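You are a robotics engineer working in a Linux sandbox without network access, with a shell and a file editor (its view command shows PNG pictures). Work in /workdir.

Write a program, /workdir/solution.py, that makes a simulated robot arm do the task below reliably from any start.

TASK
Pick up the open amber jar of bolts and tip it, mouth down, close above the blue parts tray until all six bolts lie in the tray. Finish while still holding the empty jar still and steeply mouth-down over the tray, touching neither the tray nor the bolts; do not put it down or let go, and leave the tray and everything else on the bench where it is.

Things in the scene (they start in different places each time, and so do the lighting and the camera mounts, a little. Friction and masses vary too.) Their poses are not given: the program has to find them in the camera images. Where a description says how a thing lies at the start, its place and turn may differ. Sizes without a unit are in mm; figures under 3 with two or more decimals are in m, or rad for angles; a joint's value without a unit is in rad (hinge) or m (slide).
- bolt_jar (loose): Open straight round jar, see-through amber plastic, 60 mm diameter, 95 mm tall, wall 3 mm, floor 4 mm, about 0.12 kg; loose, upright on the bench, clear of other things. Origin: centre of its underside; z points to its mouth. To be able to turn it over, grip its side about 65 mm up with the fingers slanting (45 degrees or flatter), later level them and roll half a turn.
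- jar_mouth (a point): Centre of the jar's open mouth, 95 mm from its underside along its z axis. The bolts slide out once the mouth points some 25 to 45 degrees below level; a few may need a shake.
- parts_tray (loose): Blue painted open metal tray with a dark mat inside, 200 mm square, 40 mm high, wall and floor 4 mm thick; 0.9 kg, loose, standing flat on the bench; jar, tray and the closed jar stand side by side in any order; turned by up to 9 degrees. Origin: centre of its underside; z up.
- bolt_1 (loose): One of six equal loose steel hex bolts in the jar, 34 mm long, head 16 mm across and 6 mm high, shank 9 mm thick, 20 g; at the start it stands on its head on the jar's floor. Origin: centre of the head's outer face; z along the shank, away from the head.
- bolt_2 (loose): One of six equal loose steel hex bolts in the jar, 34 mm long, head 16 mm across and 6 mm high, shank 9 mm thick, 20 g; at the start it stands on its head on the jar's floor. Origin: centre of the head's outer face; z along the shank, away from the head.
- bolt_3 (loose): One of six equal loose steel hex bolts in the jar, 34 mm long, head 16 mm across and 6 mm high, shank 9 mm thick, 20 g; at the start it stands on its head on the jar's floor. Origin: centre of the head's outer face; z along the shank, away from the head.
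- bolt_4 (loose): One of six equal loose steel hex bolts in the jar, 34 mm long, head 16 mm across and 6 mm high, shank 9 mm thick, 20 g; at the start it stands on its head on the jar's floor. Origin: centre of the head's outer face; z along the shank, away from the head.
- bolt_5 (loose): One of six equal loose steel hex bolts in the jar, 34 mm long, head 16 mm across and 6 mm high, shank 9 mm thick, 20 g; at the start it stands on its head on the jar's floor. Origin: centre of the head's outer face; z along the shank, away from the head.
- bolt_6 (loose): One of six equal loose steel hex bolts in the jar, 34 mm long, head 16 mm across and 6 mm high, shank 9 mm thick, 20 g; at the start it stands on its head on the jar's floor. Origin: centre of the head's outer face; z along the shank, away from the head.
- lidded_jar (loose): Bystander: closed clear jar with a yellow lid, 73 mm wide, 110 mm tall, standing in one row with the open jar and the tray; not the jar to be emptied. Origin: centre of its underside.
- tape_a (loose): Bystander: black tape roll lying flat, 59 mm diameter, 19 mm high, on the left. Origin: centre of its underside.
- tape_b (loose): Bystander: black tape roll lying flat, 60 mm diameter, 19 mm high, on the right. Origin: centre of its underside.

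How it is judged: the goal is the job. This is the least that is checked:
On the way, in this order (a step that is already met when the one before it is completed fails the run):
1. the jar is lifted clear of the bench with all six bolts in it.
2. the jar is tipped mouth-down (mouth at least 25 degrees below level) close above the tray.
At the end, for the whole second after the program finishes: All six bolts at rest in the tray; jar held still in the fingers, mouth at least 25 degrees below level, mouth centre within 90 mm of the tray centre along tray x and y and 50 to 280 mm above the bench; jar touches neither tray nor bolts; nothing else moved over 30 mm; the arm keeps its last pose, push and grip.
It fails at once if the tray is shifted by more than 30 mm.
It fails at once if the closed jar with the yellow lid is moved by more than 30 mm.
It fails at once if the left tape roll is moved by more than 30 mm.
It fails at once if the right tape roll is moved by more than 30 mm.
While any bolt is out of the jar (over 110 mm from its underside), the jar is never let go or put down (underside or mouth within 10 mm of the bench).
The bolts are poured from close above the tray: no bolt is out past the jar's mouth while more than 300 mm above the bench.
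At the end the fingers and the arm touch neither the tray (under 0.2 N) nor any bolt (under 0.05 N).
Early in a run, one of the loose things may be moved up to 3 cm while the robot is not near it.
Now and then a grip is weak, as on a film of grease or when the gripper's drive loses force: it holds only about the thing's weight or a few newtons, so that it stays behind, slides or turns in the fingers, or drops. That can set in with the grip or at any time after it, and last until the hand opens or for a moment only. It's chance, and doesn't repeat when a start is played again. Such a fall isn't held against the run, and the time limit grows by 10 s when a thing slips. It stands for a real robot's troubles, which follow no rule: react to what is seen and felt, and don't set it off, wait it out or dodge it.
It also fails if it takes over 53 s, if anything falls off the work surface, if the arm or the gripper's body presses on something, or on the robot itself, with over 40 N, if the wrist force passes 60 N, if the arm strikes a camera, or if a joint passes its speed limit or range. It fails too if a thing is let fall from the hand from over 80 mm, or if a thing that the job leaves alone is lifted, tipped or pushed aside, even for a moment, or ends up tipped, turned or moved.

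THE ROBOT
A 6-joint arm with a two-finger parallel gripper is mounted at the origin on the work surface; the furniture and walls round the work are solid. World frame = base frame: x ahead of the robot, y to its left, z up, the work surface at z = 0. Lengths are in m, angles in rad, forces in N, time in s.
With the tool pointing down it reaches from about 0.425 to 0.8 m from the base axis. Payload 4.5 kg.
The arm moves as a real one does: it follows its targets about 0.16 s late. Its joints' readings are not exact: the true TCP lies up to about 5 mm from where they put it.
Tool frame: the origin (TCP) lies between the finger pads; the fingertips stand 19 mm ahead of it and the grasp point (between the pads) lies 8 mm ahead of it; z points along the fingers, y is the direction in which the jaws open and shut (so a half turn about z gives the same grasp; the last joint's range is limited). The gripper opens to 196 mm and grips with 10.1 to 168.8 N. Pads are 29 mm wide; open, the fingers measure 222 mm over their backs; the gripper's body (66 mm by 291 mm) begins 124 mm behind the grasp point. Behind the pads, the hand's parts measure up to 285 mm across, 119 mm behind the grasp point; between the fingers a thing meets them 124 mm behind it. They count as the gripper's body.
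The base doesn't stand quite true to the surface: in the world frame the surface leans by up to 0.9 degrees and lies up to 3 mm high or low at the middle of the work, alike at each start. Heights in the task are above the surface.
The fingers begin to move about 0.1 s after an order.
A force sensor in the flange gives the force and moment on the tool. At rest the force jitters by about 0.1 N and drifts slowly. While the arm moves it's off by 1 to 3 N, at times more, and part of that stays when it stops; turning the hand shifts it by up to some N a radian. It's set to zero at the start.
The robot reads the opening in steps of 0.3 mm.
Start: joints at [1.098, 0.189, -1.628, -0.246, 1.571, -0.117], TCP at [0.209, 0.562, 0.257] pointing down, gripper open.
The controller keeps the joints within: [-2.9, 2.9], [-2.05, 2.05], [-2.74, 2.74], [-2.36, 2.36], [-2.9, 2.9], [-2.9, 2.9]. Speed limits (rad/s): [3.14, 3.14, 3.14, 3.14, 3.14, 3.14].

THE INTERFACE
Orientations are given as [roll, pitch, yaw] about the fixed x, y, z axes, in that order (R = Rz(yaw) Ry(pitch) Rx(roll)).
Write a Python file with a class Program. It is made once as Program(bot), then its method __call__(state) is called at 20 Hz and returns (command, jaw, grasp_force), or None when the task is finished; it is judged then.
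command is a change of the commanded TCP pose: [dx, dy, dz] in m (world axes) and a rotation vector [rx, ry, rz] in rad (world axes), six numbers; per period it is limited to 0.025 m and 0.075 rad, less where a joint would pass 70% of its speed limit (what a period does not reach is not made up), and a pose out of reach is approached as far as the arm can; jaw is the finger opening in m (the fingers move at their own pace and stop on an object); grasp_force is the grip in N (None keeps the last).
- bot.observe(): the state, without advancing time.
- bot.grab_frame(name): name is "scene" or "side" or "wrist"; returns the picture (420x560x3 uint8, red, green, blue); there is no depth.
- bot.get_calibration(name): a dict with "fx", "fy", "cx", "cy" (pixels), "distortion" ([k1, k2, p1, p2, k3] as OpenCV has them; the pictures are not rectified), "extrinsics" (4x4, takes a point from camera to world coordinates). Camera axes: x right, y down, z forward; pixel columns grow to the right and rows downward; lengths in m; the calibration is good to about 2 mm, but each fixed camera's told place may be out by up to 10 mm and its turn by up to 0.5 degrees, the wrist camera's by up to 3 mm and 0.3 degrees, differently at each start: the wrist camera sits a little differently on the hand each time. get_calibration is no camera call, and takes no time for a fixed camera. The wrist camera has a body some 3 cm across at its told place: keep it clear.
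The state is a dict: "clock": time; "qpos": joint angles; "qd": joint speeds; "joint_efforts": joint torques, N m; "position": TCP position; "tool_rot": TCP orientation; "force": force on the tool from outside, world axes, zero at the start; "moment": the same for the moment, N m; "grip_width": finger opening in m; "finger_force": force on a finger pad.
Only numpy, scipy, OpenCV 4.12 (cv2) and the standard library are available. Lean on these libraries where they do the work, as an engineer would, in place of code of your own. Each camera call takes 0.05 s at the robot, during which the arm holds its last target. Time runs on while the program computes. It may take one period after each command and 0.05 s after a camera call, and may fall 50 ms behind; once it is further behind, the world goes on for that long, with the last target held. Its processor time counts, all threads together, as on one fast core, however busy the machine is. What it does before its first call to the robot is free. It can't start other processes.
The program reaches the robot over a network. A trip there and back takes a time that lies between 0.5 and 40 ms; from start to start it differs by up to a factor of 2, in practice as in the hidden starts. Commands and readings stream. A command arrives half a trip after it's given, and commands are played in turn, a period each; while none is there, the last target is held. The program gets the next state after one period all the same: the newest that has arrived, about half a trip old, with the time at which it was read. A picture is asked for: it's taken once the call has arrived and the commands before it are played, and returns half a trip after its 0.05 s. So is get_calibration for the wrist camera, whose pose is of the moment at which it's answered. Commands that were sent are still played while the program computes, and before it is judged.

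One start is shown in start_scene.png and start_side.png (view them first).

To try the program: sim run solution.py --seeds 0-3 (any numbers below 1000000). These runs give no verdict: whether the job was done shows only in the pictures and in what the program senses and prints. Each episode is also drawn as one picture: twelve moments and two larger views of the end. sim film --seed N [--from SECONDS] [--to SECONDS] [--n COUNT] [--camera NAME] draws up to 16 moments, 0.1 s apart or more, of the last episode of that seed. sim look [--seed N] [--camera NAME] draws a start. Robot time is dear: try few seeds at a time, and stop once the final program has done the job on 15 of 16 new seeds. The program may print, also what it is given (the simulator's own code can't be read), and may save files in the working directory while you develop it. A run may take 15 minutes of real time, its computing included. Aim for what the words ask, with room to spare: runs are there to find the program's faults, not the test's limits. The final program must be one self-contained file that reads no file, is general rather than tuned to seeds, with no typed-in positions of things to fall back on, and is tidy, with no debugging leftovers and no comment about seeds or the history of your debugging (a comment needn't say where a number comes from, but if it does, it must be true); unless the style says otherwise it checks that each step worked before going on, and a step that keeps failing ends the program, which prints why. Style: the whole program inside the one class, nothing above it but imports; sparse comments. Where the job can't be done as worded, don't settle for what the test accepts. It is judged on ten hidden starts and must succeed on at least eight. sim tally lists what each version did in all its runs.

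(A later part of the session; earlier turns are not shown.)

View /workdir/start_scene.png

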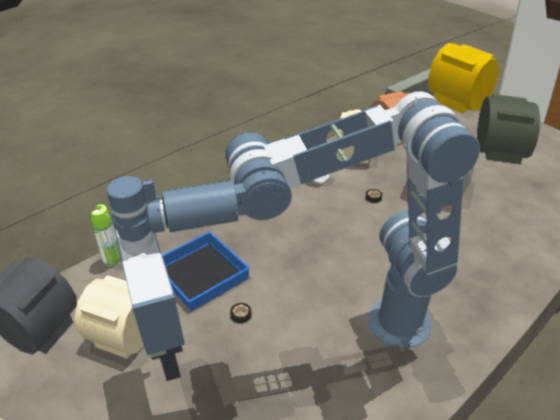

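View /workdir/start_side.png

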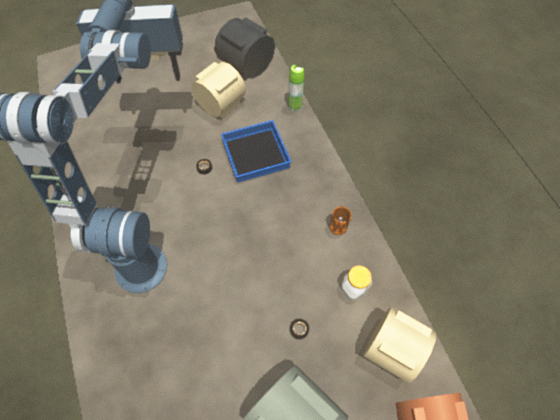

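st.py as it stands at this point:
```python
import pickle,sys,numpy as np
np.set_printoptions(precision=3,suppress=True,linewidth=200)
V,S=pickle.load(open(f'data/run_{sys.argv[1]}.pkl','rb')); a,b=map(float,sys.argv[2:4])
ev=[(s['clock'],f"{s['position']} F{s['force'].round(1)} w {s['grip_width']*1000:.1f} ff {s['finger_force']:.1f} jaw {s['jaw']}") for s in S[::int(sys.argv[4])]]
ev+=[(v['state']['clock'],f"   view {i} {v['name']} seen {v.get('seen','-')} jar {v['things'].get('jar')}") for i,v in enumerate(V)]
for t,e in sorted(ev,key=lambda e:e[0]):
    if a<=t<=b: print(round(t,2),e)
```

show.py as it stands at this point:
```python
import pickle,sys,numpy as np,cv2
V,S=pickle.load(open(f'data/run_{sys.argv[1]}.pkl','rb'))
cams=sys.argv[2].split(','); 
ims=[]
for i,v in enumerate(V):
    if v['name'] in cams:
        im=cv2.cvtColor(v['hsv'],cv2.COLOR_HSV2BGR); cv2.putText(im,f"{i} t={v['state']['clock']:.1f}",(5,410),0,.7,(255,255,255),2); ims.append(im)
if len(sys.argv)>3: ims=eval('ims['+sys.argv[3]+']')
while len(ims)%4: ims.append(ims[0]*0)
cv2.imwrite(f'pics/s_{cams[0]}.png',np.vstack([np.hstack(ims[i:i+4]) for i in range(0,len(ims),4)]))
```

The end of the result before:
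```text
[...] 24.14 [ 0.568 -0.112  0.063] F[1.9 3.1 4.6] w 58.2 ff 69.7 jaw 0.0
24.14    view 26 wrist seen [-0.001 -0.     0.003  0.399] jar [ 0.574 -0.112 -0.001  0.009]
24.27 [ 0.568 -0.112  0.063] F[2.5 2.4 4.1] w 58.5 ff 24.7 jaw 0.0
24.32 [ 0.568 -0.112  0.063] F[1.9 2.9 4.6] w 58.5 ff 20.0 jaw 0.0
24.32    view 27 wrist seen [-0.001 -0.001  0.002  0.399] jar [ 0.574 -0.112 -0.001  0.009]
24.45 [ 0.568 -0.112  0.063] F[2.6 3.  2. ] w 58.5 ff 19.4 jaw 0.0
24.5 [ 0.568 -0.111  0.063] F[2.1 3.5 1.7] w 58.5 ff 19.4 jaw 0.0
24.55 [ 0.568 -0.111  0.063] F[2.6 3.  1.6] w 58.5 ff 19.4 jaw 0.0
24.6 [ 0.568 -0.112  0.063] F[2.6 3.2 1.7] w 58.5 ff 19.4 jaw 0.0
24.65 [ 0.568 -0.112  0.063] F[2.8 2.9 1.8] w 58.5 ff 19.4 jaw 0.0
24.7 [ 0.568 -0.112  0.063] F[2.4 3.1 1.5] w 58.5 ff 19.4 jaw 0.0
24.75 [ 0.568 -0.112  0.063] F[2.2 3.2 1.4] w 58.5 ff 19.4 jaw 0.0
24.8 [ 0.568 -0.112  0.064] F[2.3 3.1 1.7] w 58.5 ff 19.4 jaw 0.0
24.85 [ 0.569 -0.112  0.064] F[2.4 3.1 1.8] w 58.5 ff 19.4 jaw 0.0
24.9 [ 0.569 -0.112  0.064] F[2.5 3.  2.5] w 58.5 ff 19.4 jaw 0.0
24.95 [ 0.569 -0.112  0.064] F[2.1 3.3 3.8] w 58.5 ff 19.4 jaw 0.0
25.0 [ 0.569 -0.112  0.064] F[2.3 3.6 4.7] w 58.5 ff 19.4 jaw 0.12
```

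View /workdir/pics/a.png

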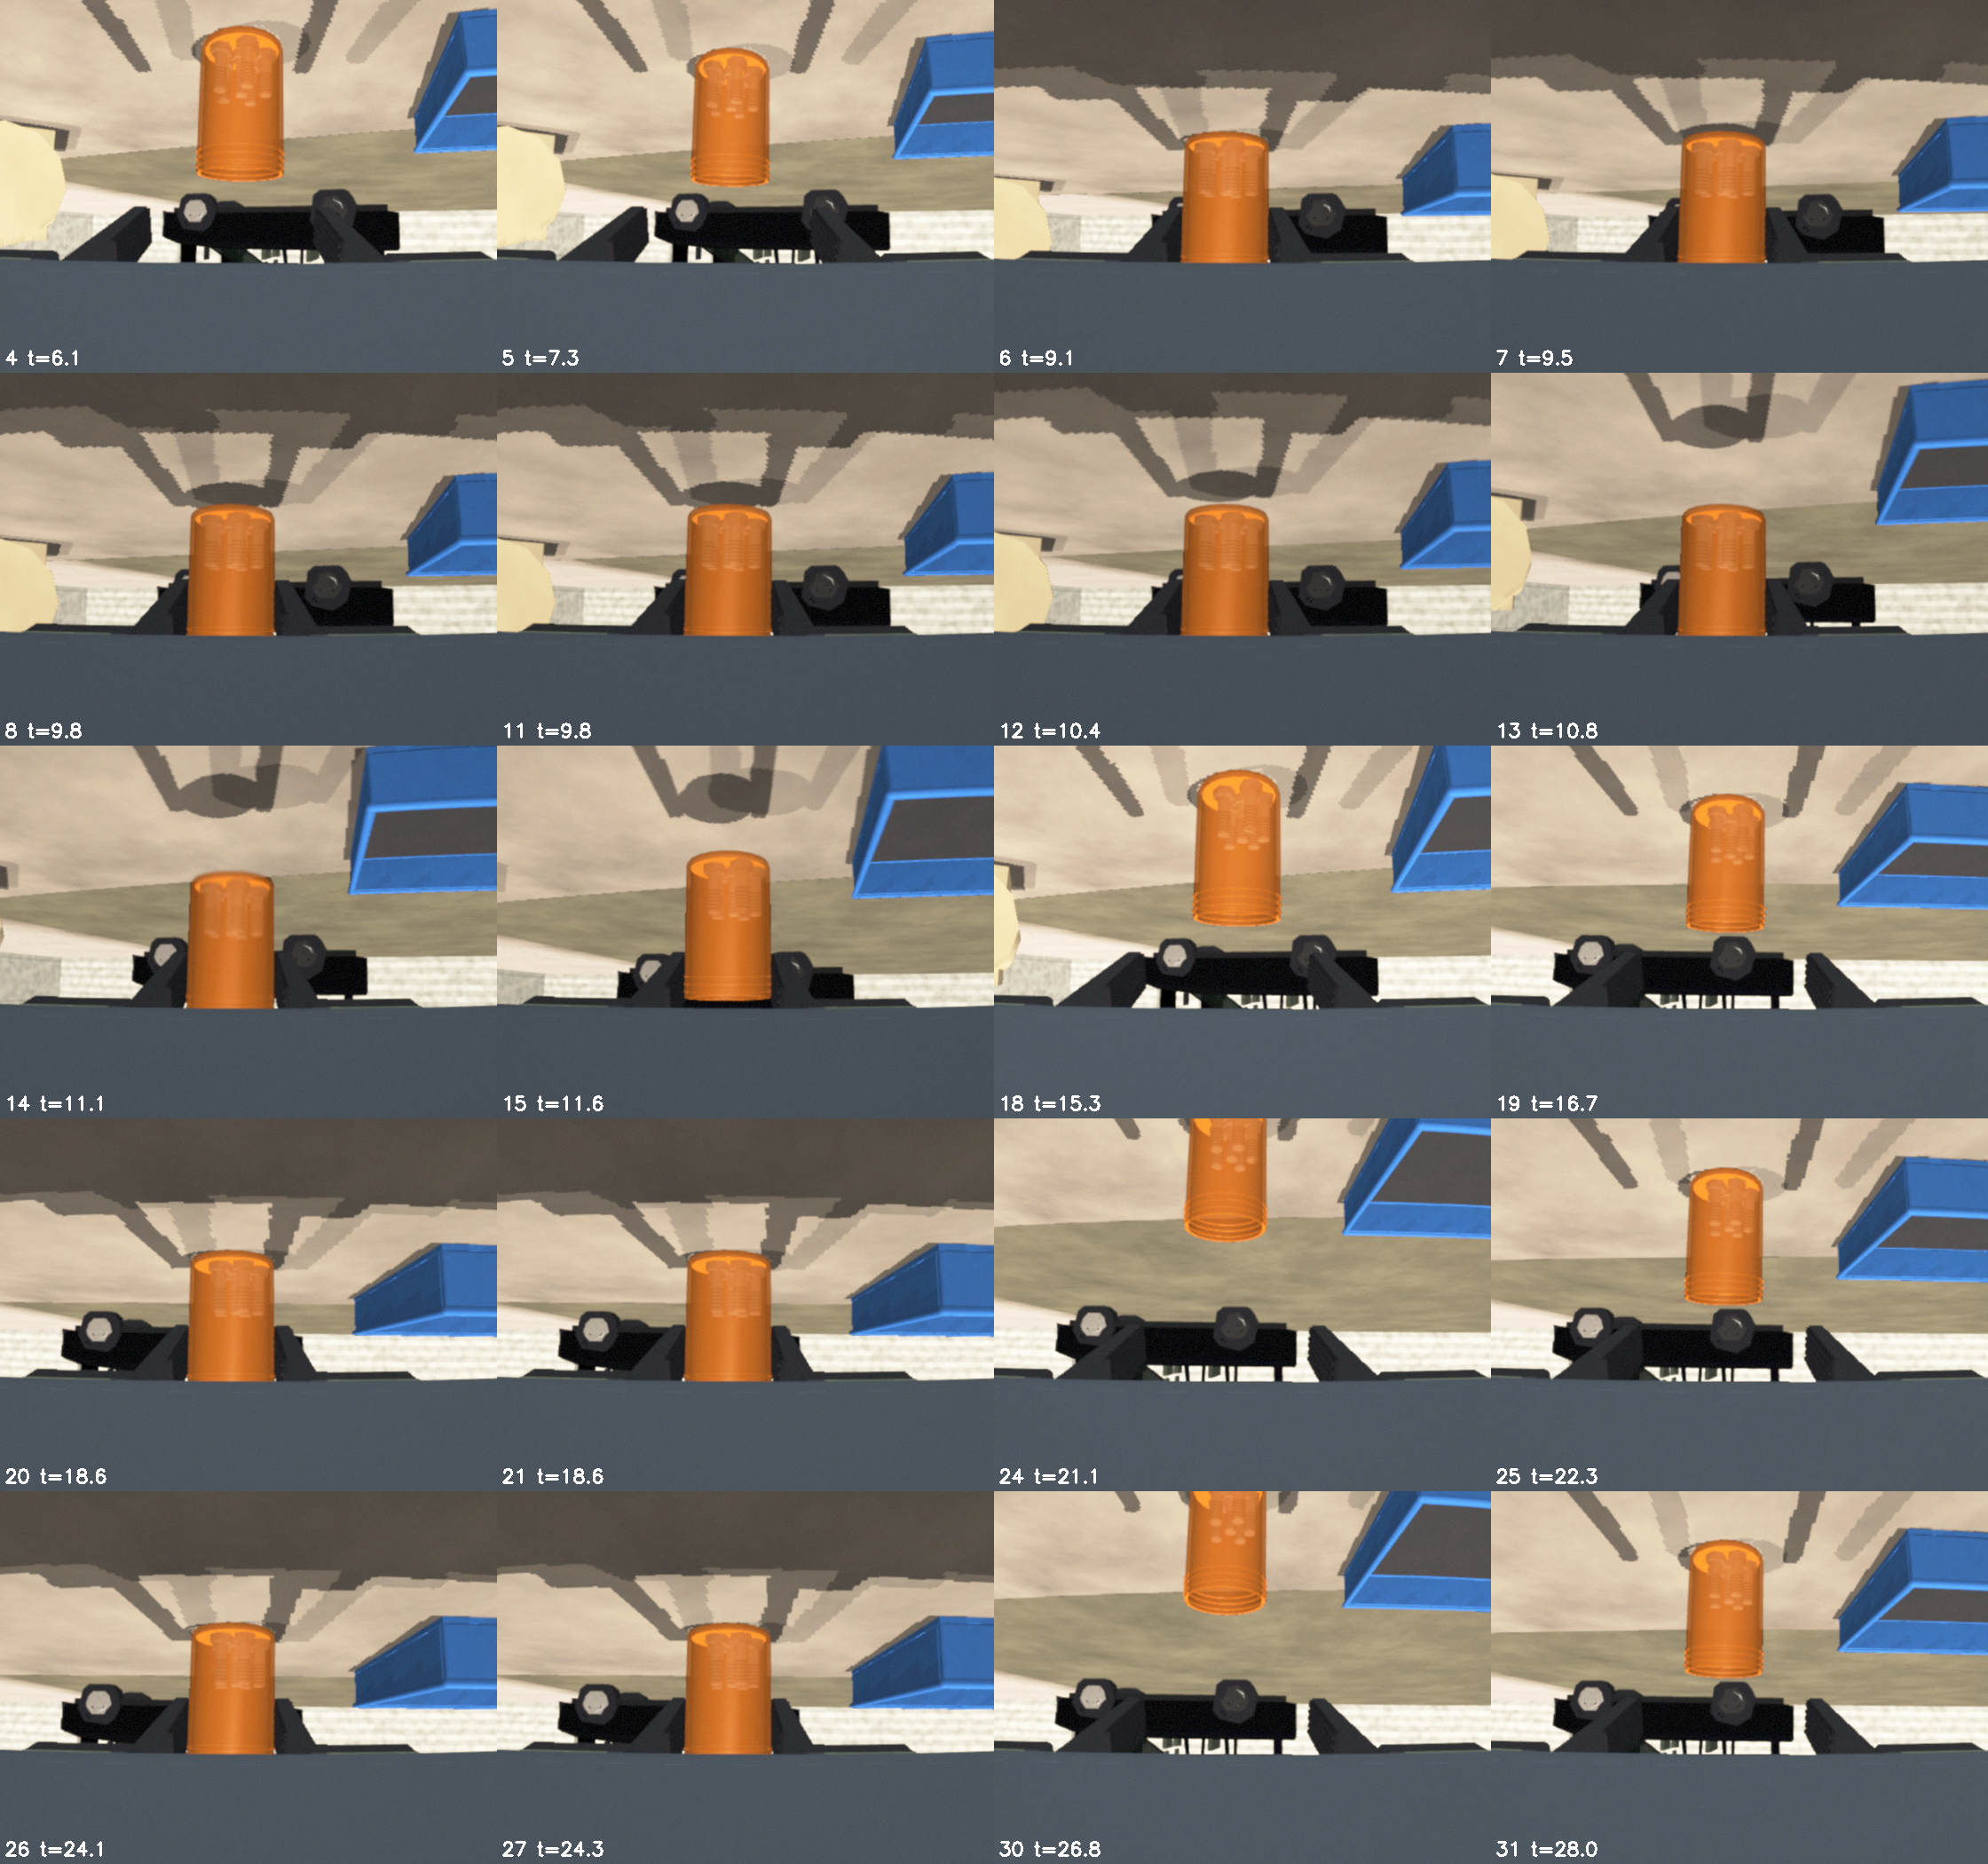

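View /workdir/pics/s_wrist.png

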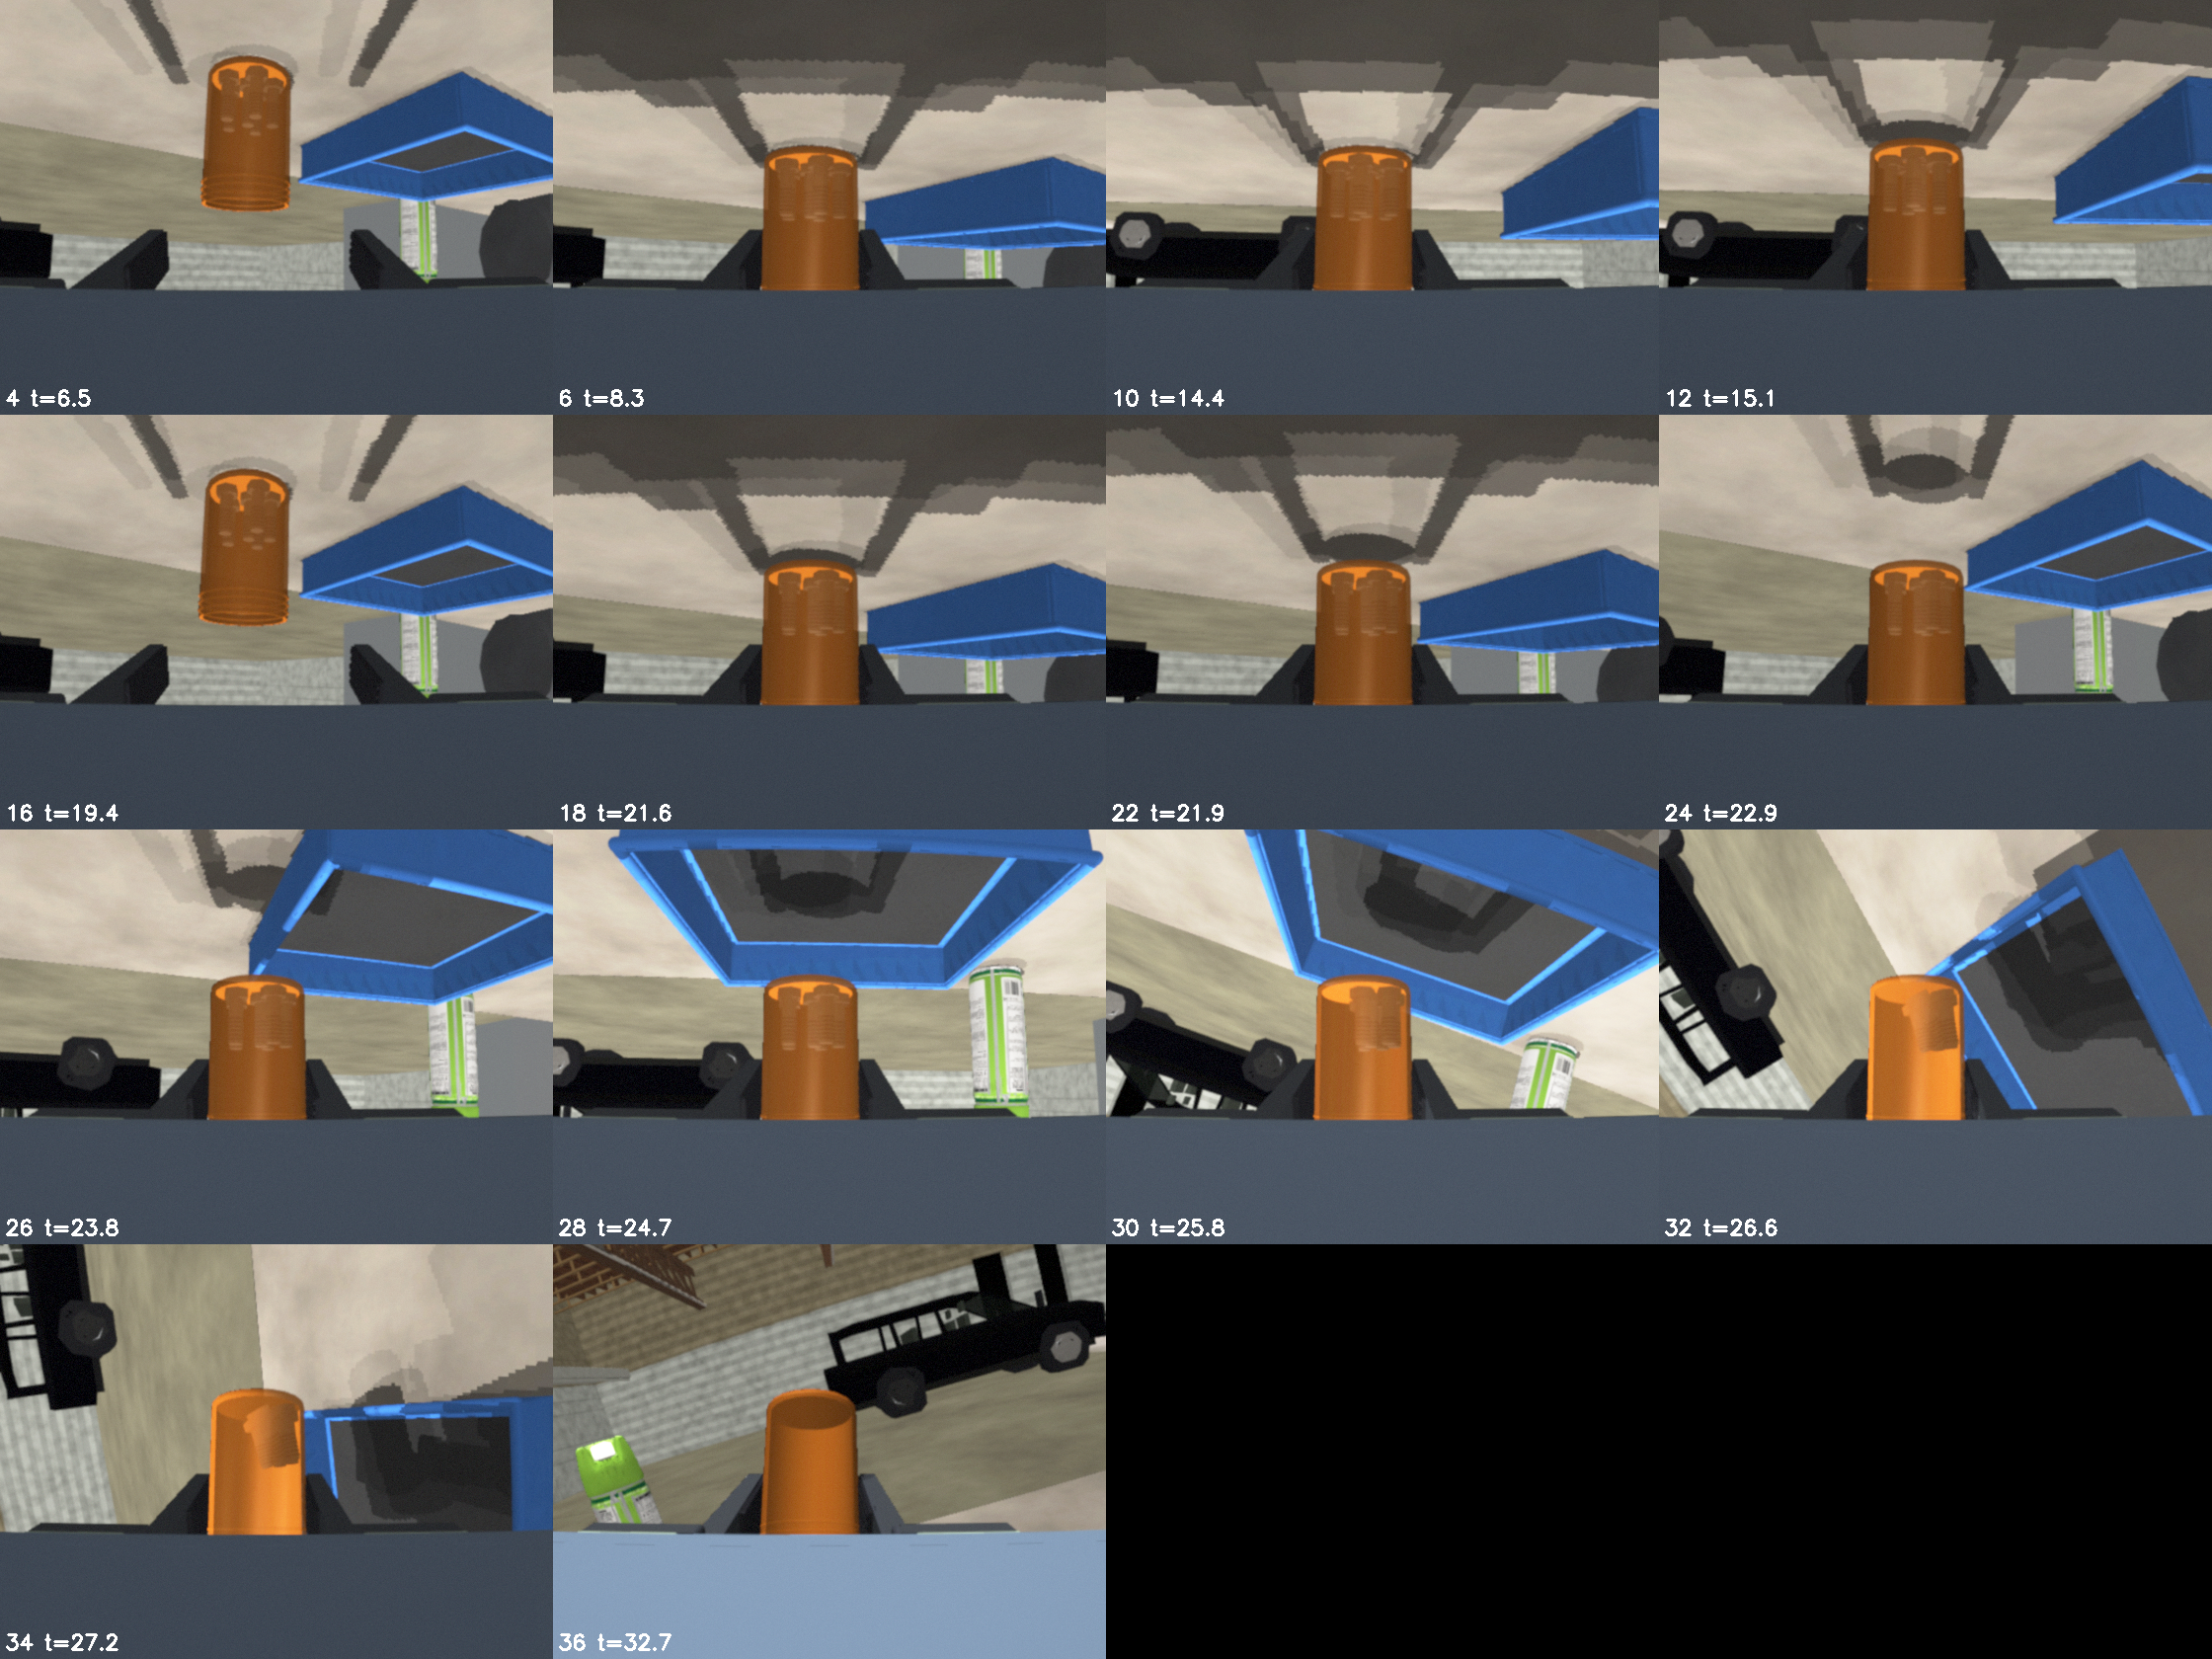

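```bash
cd /workdir; python3 st.py 8dde25 14 16 4;  python3 st.py 8dde25 21 33 6; echo; python3 st.py 67626c 11.8 25 5; echo; python3 st.py 5516c5 17 19.5 2; python3 show.py 67626c wrist 10:30; cp pics/s_wrist.png pics/a.png
```

View /workdir/pics/a.png

View /workdir/pics/film_27_11.png

```text
14.07 [0.56  0.037 0.064] F[-4.6  0.3 -2.5] w 70.3 ff 0.0 jaw 0.0
14.27 [0.56  0.037 0.064] F[-5.2 -0.  -2. ] w 58.8 ff 69.8 jaw 0.0
14.42    view 10 wrist seen [-0.001 -0.001  0.001  0.411] jar [ 0.566  0.038 -0.    -0.005]
14.55 [0.56  0.037 0.064] F[-5.1 -0.3 -0.9] w 58.8 ff 69.8 jaw 0.0
14.75 [0.56  0.037 0.065] F[-5.2  0.4 -6.7] w 58.8 ff 69.8 jaw 0.0
14.8    view 11 wrist seen [ 0.    -0.001  0.002  0.411] jar [ 0.566  0.038 -0.    -0.005]
15.03 [0.56  0.037 0.078] F[-4.5  0.2 -5.2] w 58.2 ff 70.0 jaw 0.0
15.08    view 12 wrist seen [ 0.004 -0.001  0.002  0.429] jar [ 0.566  0.038 -0.    -0.005]
15.08    view 13 wrist seen [ 0.004 -0.001  0.002  0.432] jar [ 0.566  0.038 -0.    -0.005]
15.4 [0.56  0.037 0.079] F[-4.4  0.3 -5.6] w 58.2 ff 70.0 jaw 0.0
15.6 [0.561 0.037 0.076] F[-4.8  0.2 -5.2] w 58.2 ff 70.0 jaw 0.0
15.8 [0.56  0.037 0.07 ] F[-4.2  0.3 -5.6] w 58.2 ff 70.0 jaw 0.0
16.0 [0.56  0.037 0.069] F[-5.1  1.  -2.8] w 58.8 ff 0.0 jaw 0.12
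21.21    view 17 wrist seen [-0.    -0.001  0.001  0.421] jar [0.566 0.039 0.002 0.038]
21.34 [0.561 0.036 0.066] F[-4.8 -1.5 -1.5] w 58.2 ff 45.4 jaw 0.0
21.59    view 18 wrist seen [-0.    -0.001  0.001  0.425] jar [0.566 0.039 0.002 0.038]
21.73 [0.561 0.036 0.077] F[-4.3 -2.1 -4.9] w 58.2 ff 45.4 jaw 0.0
21.88    view 19 wrist seen [-0.    -0.001  0.     0.46 ] jar [0.566 0.039 0.002 0.038]
21.88    view 20 side seen - jar [0.566 0.039 0.002 0.038]
21.88    view 21 scene seen - jar [0.566 0.039 0.002 0.038]
21.88    view 22 wrist seen [-0.    -0.001  0.001  0.45 ] jar [0.566 0.039 0.002 0.038]
22.36 [0.561 0.036 0.081] F[-4.3 -1.2 -6.3] w 58.2 ff 45.4 jaw 0.0
22.51    view 23 wrist seen [-0.001 -0.001  0.001  0.436] jar [0.566 0.039 0.002 0.038]
22.75 [0.561 0.036 0.112] F[-4.2 -1.  -9.2] w 58.2 ff 45.4 jaw 0.0
22.95    view 24 wrist seen [-0.001 -0.001  0.001  0.415] jar [0.566 0.039 0.002 0.038]
23.13 [0.56  0.066 0.137] F[-5.3 -1.7 -4.5] w 58.2 ff 45.4 jaw 0.0
23.38    view 25 wrist seen [-0.001 -0.001  0.     0.434] jar [0.566 0.039 0.002 0.038]
23.52 [0.559 0.113 0.137] F[-4.4  1.9 -5.5] w 58.2 ff 45.4 jaw 0.0
23.82 [0.558 0.142 0.137] F[-4.8  0.3 -5.8] w 58.2 ff 45.4 jaw 0.0
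23.82    view 26 wrist seen [-0.001 -0.001  0.001  0.418] jar [0.566 0.039 0.002 0.038]
24.2 [0.557 0.179 0.137] F[-4.2 -1.6 -4.2] w 58.2 ff 45.4 jaw 0.0
24.25    view 27 wrist seen [-0.001 -0.001  0.     0.435] jar [0.566 0.039 0.002 0.038]
24.58 [0.557 0.217 0.138] F[-4.6 -0.8 -5.8] w 58.2 ff 45.4 jaw 0.0
24.68    view 28 wrist seen [-0.001 -0.001  0.     0.439] jar [0.566 0.039 0.002 0.038]
24.97 [0.555 0.258 0.138] F[-4.4  0.8 -5.2] w 58.2 ff 45.4 jaw 0.0
25.27 [0.554 0.266 0.136] F[-4.7  0.5 -5.2] w 58.2 ff 45.4 jaw 0.0
25.32    view 29 wrist seen [-0.001 -0.001  0.     0.43 ] jar [0.566 0.039 0.002 0.038]
25.65 [0.554 0.255 0.135] F[-4.7 -0.5 -4.8] w 58.2 ff 45.4 jaw 0.0
25.75    view 30 wrist seen [-0.001 -0.001  0.     0.431] jar [0.566 0.039 0.002 0.038]
26.04 [0.553 0.237 0.133] F[-4.3  0.3 -6. ] w 58.2 ff 45.4 jaw 0.0
26.19    view 31 wrist seen [-0.001 -0.001  0.001  0.424] jar [0.566 0.039 0.002 0.038]
26.43 [0.554 0.221 0.131] F[-5.5 -0.6 -4.8] w 58.2 ff 45.4 jaw 0.0
26.62    view 32 wrist seen [-0.001 -0.001  0.001  0.427] jar [0.566 0.039 0.002 0.038]
26.81 [0.563 0.212 0.128] F[-6. -1. -5.] w 58.2 ff 45.4 jaw 0.0
27.06    view 33 wrist seen [-0.    -0.001  0.001  0.435] jar [0.566 0.039 0.002 0.038]
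27.19 [0.571 0.204 0.125] F[-4.6 -3.3 -5.5] w 58.2 ff 45.4 jaw 0.0
27.24    view 34 wrist seen [-0.    -0.001  0.001  0.473] jar [0.566 0.039 0.002 0.038]
27.57 [0.572 0.204 0.125] F[-5.  -2.7 -5.2] w 58.2 ff 45.4 jaw 0.0
27.88 [0.576 0.205 0.125] F[-4.6 -3.2 -4.1] w 58.2 ff 45.4 jaw 0.0
28.18 [0.582 0.207 0.125] F[-4.5 -3.5 -4.2] w 58.2 ff 70.0 jaw 0.0
28.48 [0.587 0.209 0.125] F[-4.5 -4.  -4.1] w 58.2 ff 70.0 jaw 0.0
28.77 [0.591 0.213 0.125] F[-4.  -3.8 -4.5] w 58.2 ff 70.0 jaw 0.0
29.07 [0.595 0.22  0.125] F[-3.1 -3.7 -2.8] w 58.2 ff 70.0 jaw 0.0
29.38 [0.597 0.226 0.124] F[-2.2 -4.  -1.4] w 58.2 ff 69.9 jaw 0.0
29.68 [0.595 0.232 0.123] F[-3.9 -3.7 -2.3] w 58.2 ff 70.0 jaw 0.0
29.98 [0.591 0.237 0.122] F[-2.9 -3.6 -1.5] w 58.2 ff 70.0 jaw 0.0
30.27 [0.587 0.241 0.122] F[-3.1 -3.3 -1.2] w 58.2 ff 70.0 jaw 0.0
30.57 [0.582 0.244 0.122] F[-2.2 -3.5 -1.7] w 58.2 ff 70.0 jaw 0.0
30.88 [0.579 0.246 0.122] F[-3.2 -3.6 -2.1] w 58.2 ff 70.0 jaw 0.0
31.18 [0.578 0.247 0.122] F[-3.3 -3.4 -1.9] w 58.2 ff 70.0 jaw 0.0
31.48 [0.578 0.247 0.122] F[-3.2 -3.3 -1.9] w 58.2 ff 70.0 jaw 0.0
31.57    view 35 wrist seen [-0.    -0.001  0.002  0.576] jar [0.566 0.039 0.002 0.038]
31.86 [0.578 0.247 0.122] F[-3.3 -3.3 -1.9] w 58.2 ff 70.0 jaw 0.0
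32.16 [0.578 0.247 0.122] F[-3.4 -3.3 -2. ] w 58.2 ff 70.0 jaw 0.0
32.46 [0.578 0.247 0.122] F[-3.4 -3.4 -1.9] w 58.2 ff 70.0 jaw 0.0
32.66    view 36 wrist seen - jar [0.566 0.039 0.002 0.038]
32.66    view 37 scene seen - jar [0.566 0.039 0.002 0.038]
32.66    view 38 side seen - jar [0.566 0.039 0.002 0.038]

11.81    view 17 wrist seen [-0.001  0.001 -0.     0.427] jar [0.474 0.092 0.001 0.05 ]
12.04 [0.641 0.284 0.133] F[-4.6  2.2 -4.4] w 59.4 ff 69.9 jaw 0.0
12.19    view 18 wrist seen [-0.001  0.002 -0.001  0.445] jar [0.474 0.092 0.001 0.05 ]
12.38 [0.644 0.268 0.131] F[-4.1  2.7 -4. ] w 59.7 ff 68.3 jaw 0.0
12.62 [0.644 0.267 0.13 ] F[-3.8  3.7 -5.2] w 59.7 ff 68.3 jaw 0.0
12.88 [0.644 0.267 0.13 ] F[-4.   2.8 -3.3] w 59.7 ff 68.3 jaw 0.0
13.12 [0.644 0.267 0.13 ] F[-3.4  0.4 -2.8] w 59.7 ff 68.2 jaw 0.0
13.28    view 19 wrist seen None jar [0.474 0.092 0.001 0.05 ]
13.46 [0.625 0.304 0.131] F[-4.8  4.2 -3.4] w 59.7 ff 68.3 jaw 0.0
13.71 [0.625 0.306 0.123] F[-3.5  2.5 -0.9] w 59.7 ff 68.3 jaw 0.0
13.96 [0.624 0.306 0.085] F[-3.3  2.8 -4.6] w 59.7 ff 68.3 jaw 0.0
14.21 [0.626 0.307 0.073] F[-6.4  2.  14.2] w 59.4 ff 68.1 jaw 0.12
14.46 [0.625 0.306 0.07 ] F[-3.8  2.6 -0.7] w 76.5 ff 0.0 jaw 0.12
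14.71 [0.624 0.306 0.069] F[-3.3  2.8 -0.4] w 118.8 ff 0.0 jaw 0.12
14.96 [0.624 0.306 0.069] F[-3.5  2.8 -0.5] w 120.0 ff 0.0 jaw 0.12
15.21 [0.623 0.306 0.072] F[-4.2  2.8 -3.2] w 120.0 ff 0.0 jaw 0.12
15.46 [0.624 0.306 0.118] F[-4.7  2.  -3.3] w 120.0 ff 0.0 jaw 0.12
15.71 [0.624 0.306 0.17 ] F[-3.8  2.9  0.8] w 120.0 ff 0.0 jaw 0.12
15.96 [0.624 0.306 0.181] F[-3.5  3.  -0.9] w 120.0 ff 0.0 jaw 0.12
16.01    view 20 side seen - jar None
16.01    view 21 scene seen - jar None
16.01    view 22 wrist seen - jar None
16.45 [0.624 0.307 0.183] F[-3.9  4.3 -1. ] w 120.0 ff 0.0 jaw 0.12
16.7 [0.622 0.305 0.182] F[-3.6  3.8 -1.4] w 120.0 ff 0.0 jaw 0.12
16.95 [0.617 0.3   0.182] F[-5.1  2.9 -1.7] w 120.0 ff 0.0 jaw 0.12
17.2 [0.613 0.295 0.18 ] F[-4.7  0.7  3.5] w 120.0 ff 0.0 jaw 0.12
17.45 [0.611 0.293 0.142] F[-5.   1.6 -1.5] w 120.0 ff 0.0 jaw 0.12
17.7 [0.611 0.293 0.133] F[-4.6  1.9 -0.4] w 120.0 ff 0.0 jaw 0.12
17.75    view 23 wrist seen - jar [ 0.629  0.311  0.005 -0.018]
18.03 [0.611 0.293 0.132] F[-5.1  1.9  0.4] w 120.0 ff 0.0 jaw 0.12
18.28 [0.615 0.297 0.115] F[-4.5  2.4  1.2] w 120.0 ff 0.0 jaw 0.12
18.53 [0.622 0.307 0.081] F[-6.   1.7 -1.5] w 120.0 ff 0.0 jaw 0.12
18.78 [0.626 0.31  0.071] F[-4.7  1.6 -0.7] w 120.0 ff 0.0 jaw 0.0
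19.03 [0.626 0.31  0.07 ] F[-5.   1.9 -0.4] w 102.9 ff 0.0 jaw 0.0
19.28 [0.626 0.31  0.07 ] F[-5.2  1.5  0.6] w 58.2 ff 69.7 jaw 0.0
19.53 [0.626 0.31  0.07 ] F[-4.9  1.6  0.3] w 58.2 ff 69.7 jaw 0.0
19.53    view 24 wrist seen None jar [ 0.63   0.314  0.006 -0.023]
19.87 [0.626 0.31  0.071] F[-5.4  2.4 -4.5] w 58.2 ff 69.7 jaw 0.0
19.92    view 25 wrist seen None jar [ 0.63   0.314  0.006 -0.023]
20.2 [0.626 0.31  0.084] F[-4.6  2.1 -3.4] w 58.2 ff 69.7 jaw 0.0
20.2    view 26 wrist seen [-0.001  0.002  0.002  0.454] jar [ 0.63   0.314  0.006 -0.023]
20.2    view 27 side seen - jar [ 0.63   0.314  0.006 -0.023]
20.2    view 28 scene seen - jar [ 0.63   0.314  0.006 -0.023]
20.2    view 29 wrist seen [-0.001  0.002  0.002  0.453] jar [ 0.63   0.314  0.006 -0.023]
20.84 [0.626 0.31  0.087] F[-4.2  2.5 -5.3] w 58.2 ff 69.7 jaw 0.0
20.89    view 30 wrist seen [-0.001  0.002  0.002  0.45 ] jar [ 0.63   0.314  0.006 -0.023]
21.18 [0.626 0.31  0.123] F[-4.7  1.3 -3.6] w 58.2 ff 69.7 jaw 0.0
21.32    view 31 wrist seen [-0.001  0.002 -0.001  0.448] jar [ 0.63   0.314  0.006 -0.023]
21.51 [0.626 0.31  0.138] F[-5.3  2.2 -4. ] w 58.2 ff 69.7 jaw 0.0
21.76 [0.626 0.309 0.137] F[-5.   2.7 -3.5] w 58.2 ff 69.7 jaw 0.0
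21.76    view 32 wrist seen [-0.001  0.002 -0.     0.446] jar [ 0.63   0.314  0.006 -0.023]
22.09 [0.625 0.308 0.138] F[-4.4  3.5 -3.3] w 58.2 ff 69.7 jaw 0.0
22.34 [0.625 0.308 0.137] F[-4.8  3.6 -3.5] w 58.2 ff 69.7 jaw 0.0
22.39    view 33 wrist seen [-0.001  0.002  0.     0.437] jar [ 0.63   0.314  0.006 -0.023]
22.68 [0.628 0.299 0.135] F[-4.5  3.4 -4.7] w 58.2 ff 69.7 jaw 0.0
22.82    view 34 wrist seen [-0.001  0.002 -0.001  0.443] jar [ 0.63   0.314  0.006 -0.023]
23.01 [0.633 0.283 0.134] F[-4.2  3.  -4.1] w 58.2 ff 69.7 jaw 0.0
23.26 [0.636 0.272 0.132] F[-4.7  1.5 -4.1] w 58.2 ff 69.7 jaw 0.0
23.26    view 35 wrist seen [-0.001  0.001  0.001  0.418] jar [ 0.63   0.314  0.006 -0.023]
23.59 [0.643 0.263 0.13 ] F[-5.3  2.4 -3.7] w 58.2 ff 69.7 jaw 0.0
23.69    view 36 wrist seen [-0.001  0.001  0.     0.446] jar [ 0.63   0.314  0.006 -0.023]
23.93 [0.653 0.259 0.128] F[-4.9  1.9 -5.3] w 58.2 ff 69.7 jaw 0.0
24.12    view 37 wrist seen [-0.001  0.002 -0.004  0.522] jar [ 0.63   0.314  0.006 -0.023]
24.12    view 38 wrist seen [-0.     0.002 -0.005  0.524] jar [ 0.63   0.314  0.006 -0.023]
24.33 [0.663 0.255 0.126] F[-4.3  0.2 -5. ] w 58.2 ff 69.7 jaw 0.0
24.58 [0.663 0.254 0.125] F[-4.4  0.3 -5.2] w 58.2 ff 69.7 jaw 0.0
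24.83 [0.663 0.254 0.125] F[-4.6  0.3 -5. ] w 58.2 ff 69.7 jaw 0.0

17.04 [0.688 0.257 0.122] F[ 2.9  1.4 -0.3] w 58.2 ff 69.9 jaw 0.0
17.14 [0.687 0.258 0.122] F[2.6 1.3 0.8] w 58.2 ff 69.9 jaw 0.0
17.24 [0.685 0.259 0.121] F[2.8 1.  0.6] w 58.2 ff 69.9 jaw 0.0
17.34 [0.683 0.26  0.121] F[ 2.6  0.9 -0. ] w 58.2 ff 69.9 jaw 0.0
17.44 [0.682 0.261 0.121] F[3.  0.7 1.4] w 59.4 ff 0.0 jaw 0.0
17.54 [0.68  0.262 0.121] F[ 3.7  3.6 -2.7] w 59.7 ff 2.6 jaw 0.0
17.64 [0.679 0.263 0.121] F[ 2.7  1.5 -0.5] w 58.2 ff 69.8 jaw 0.0
17.74 [0.678 0.263 0.121] F[3.1 1.1 0.1] w 58.2 ff 69.8 jaw 0.0
17.84 [0.678 0.263 0.121] F[ 3.5  1.4 -0.2] w 58.2 ff 69.8 jaw 0.0
17.94 [0.678 0.264 0.122] F[ 3.3  1.1 -0.1] w 58.2 ff 69.8 jaw 0.0
18.04 [0.678 0.264 0.122] F[ 3.1  1.1 -0.1] w 58.2 ff 69.8 jaw 0.0
18.14 [0.678 0.264 0.122] F[2.8 1.3 0. ] w 58.2 ff 69.8 jaw 0.0
18.24 [0.678 0.264 0.122] F[ 3.   1.1 -0.1] w 58.2 ff 69.8 jaw 0.0
18.34 [0.678 0.264 0.122] F[ 3.   1.2 -0.1] w 58.2 ff 69.8 jaw 0.0
18.44 [0.678 0.264 0.122] F[ 3.   1.4 -0.2] w 58.2 ff 69.8 jaw 0.0
18.44    view 22 wrist seen [-0.041 -0.002  0.002  0.404] jar [0.605 0.026 0.    0.015]
18.75 [0.678 0.264 0.122] F[ 3.1  1.3 -0.3] w 58.2 ff 69.8 jaw 0.0
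18.85 [0.678 0.264 0.122] F[ 3.   1.4 -0.3] w 58.2 ff 69.8 jaw 0.0
18.95 [0.678 0.264 0.122] F[3.  1.2 0. ] w 58.2 ff 69.8 jaw 0.0
19.05 [0.678 0.264 0.122] F[ 3.   1.3 -0.2] w 58.2 ff 69.8 jaw 0.0
19.15 [0.678 0.264 0.122] F[ 2.8  1.3 -0.2] w 58.2 ff 69.8 jaw 0.0
19.25 [0.678 0.264 0.122] F[ 2.9  1.2 -0.1] w 58.2 ff 69.8 jaw 0.0
19.35 [0.678 0.264 0.122] F[ 2.8  1.2 -0.2] w 58.2 ff 69.8 jaw 0.0
19.45 [0.678 0.264 0.122] F[ 2.9  1.2 -0. ] w 58.2 ff 69.8 jaw 0.0
```

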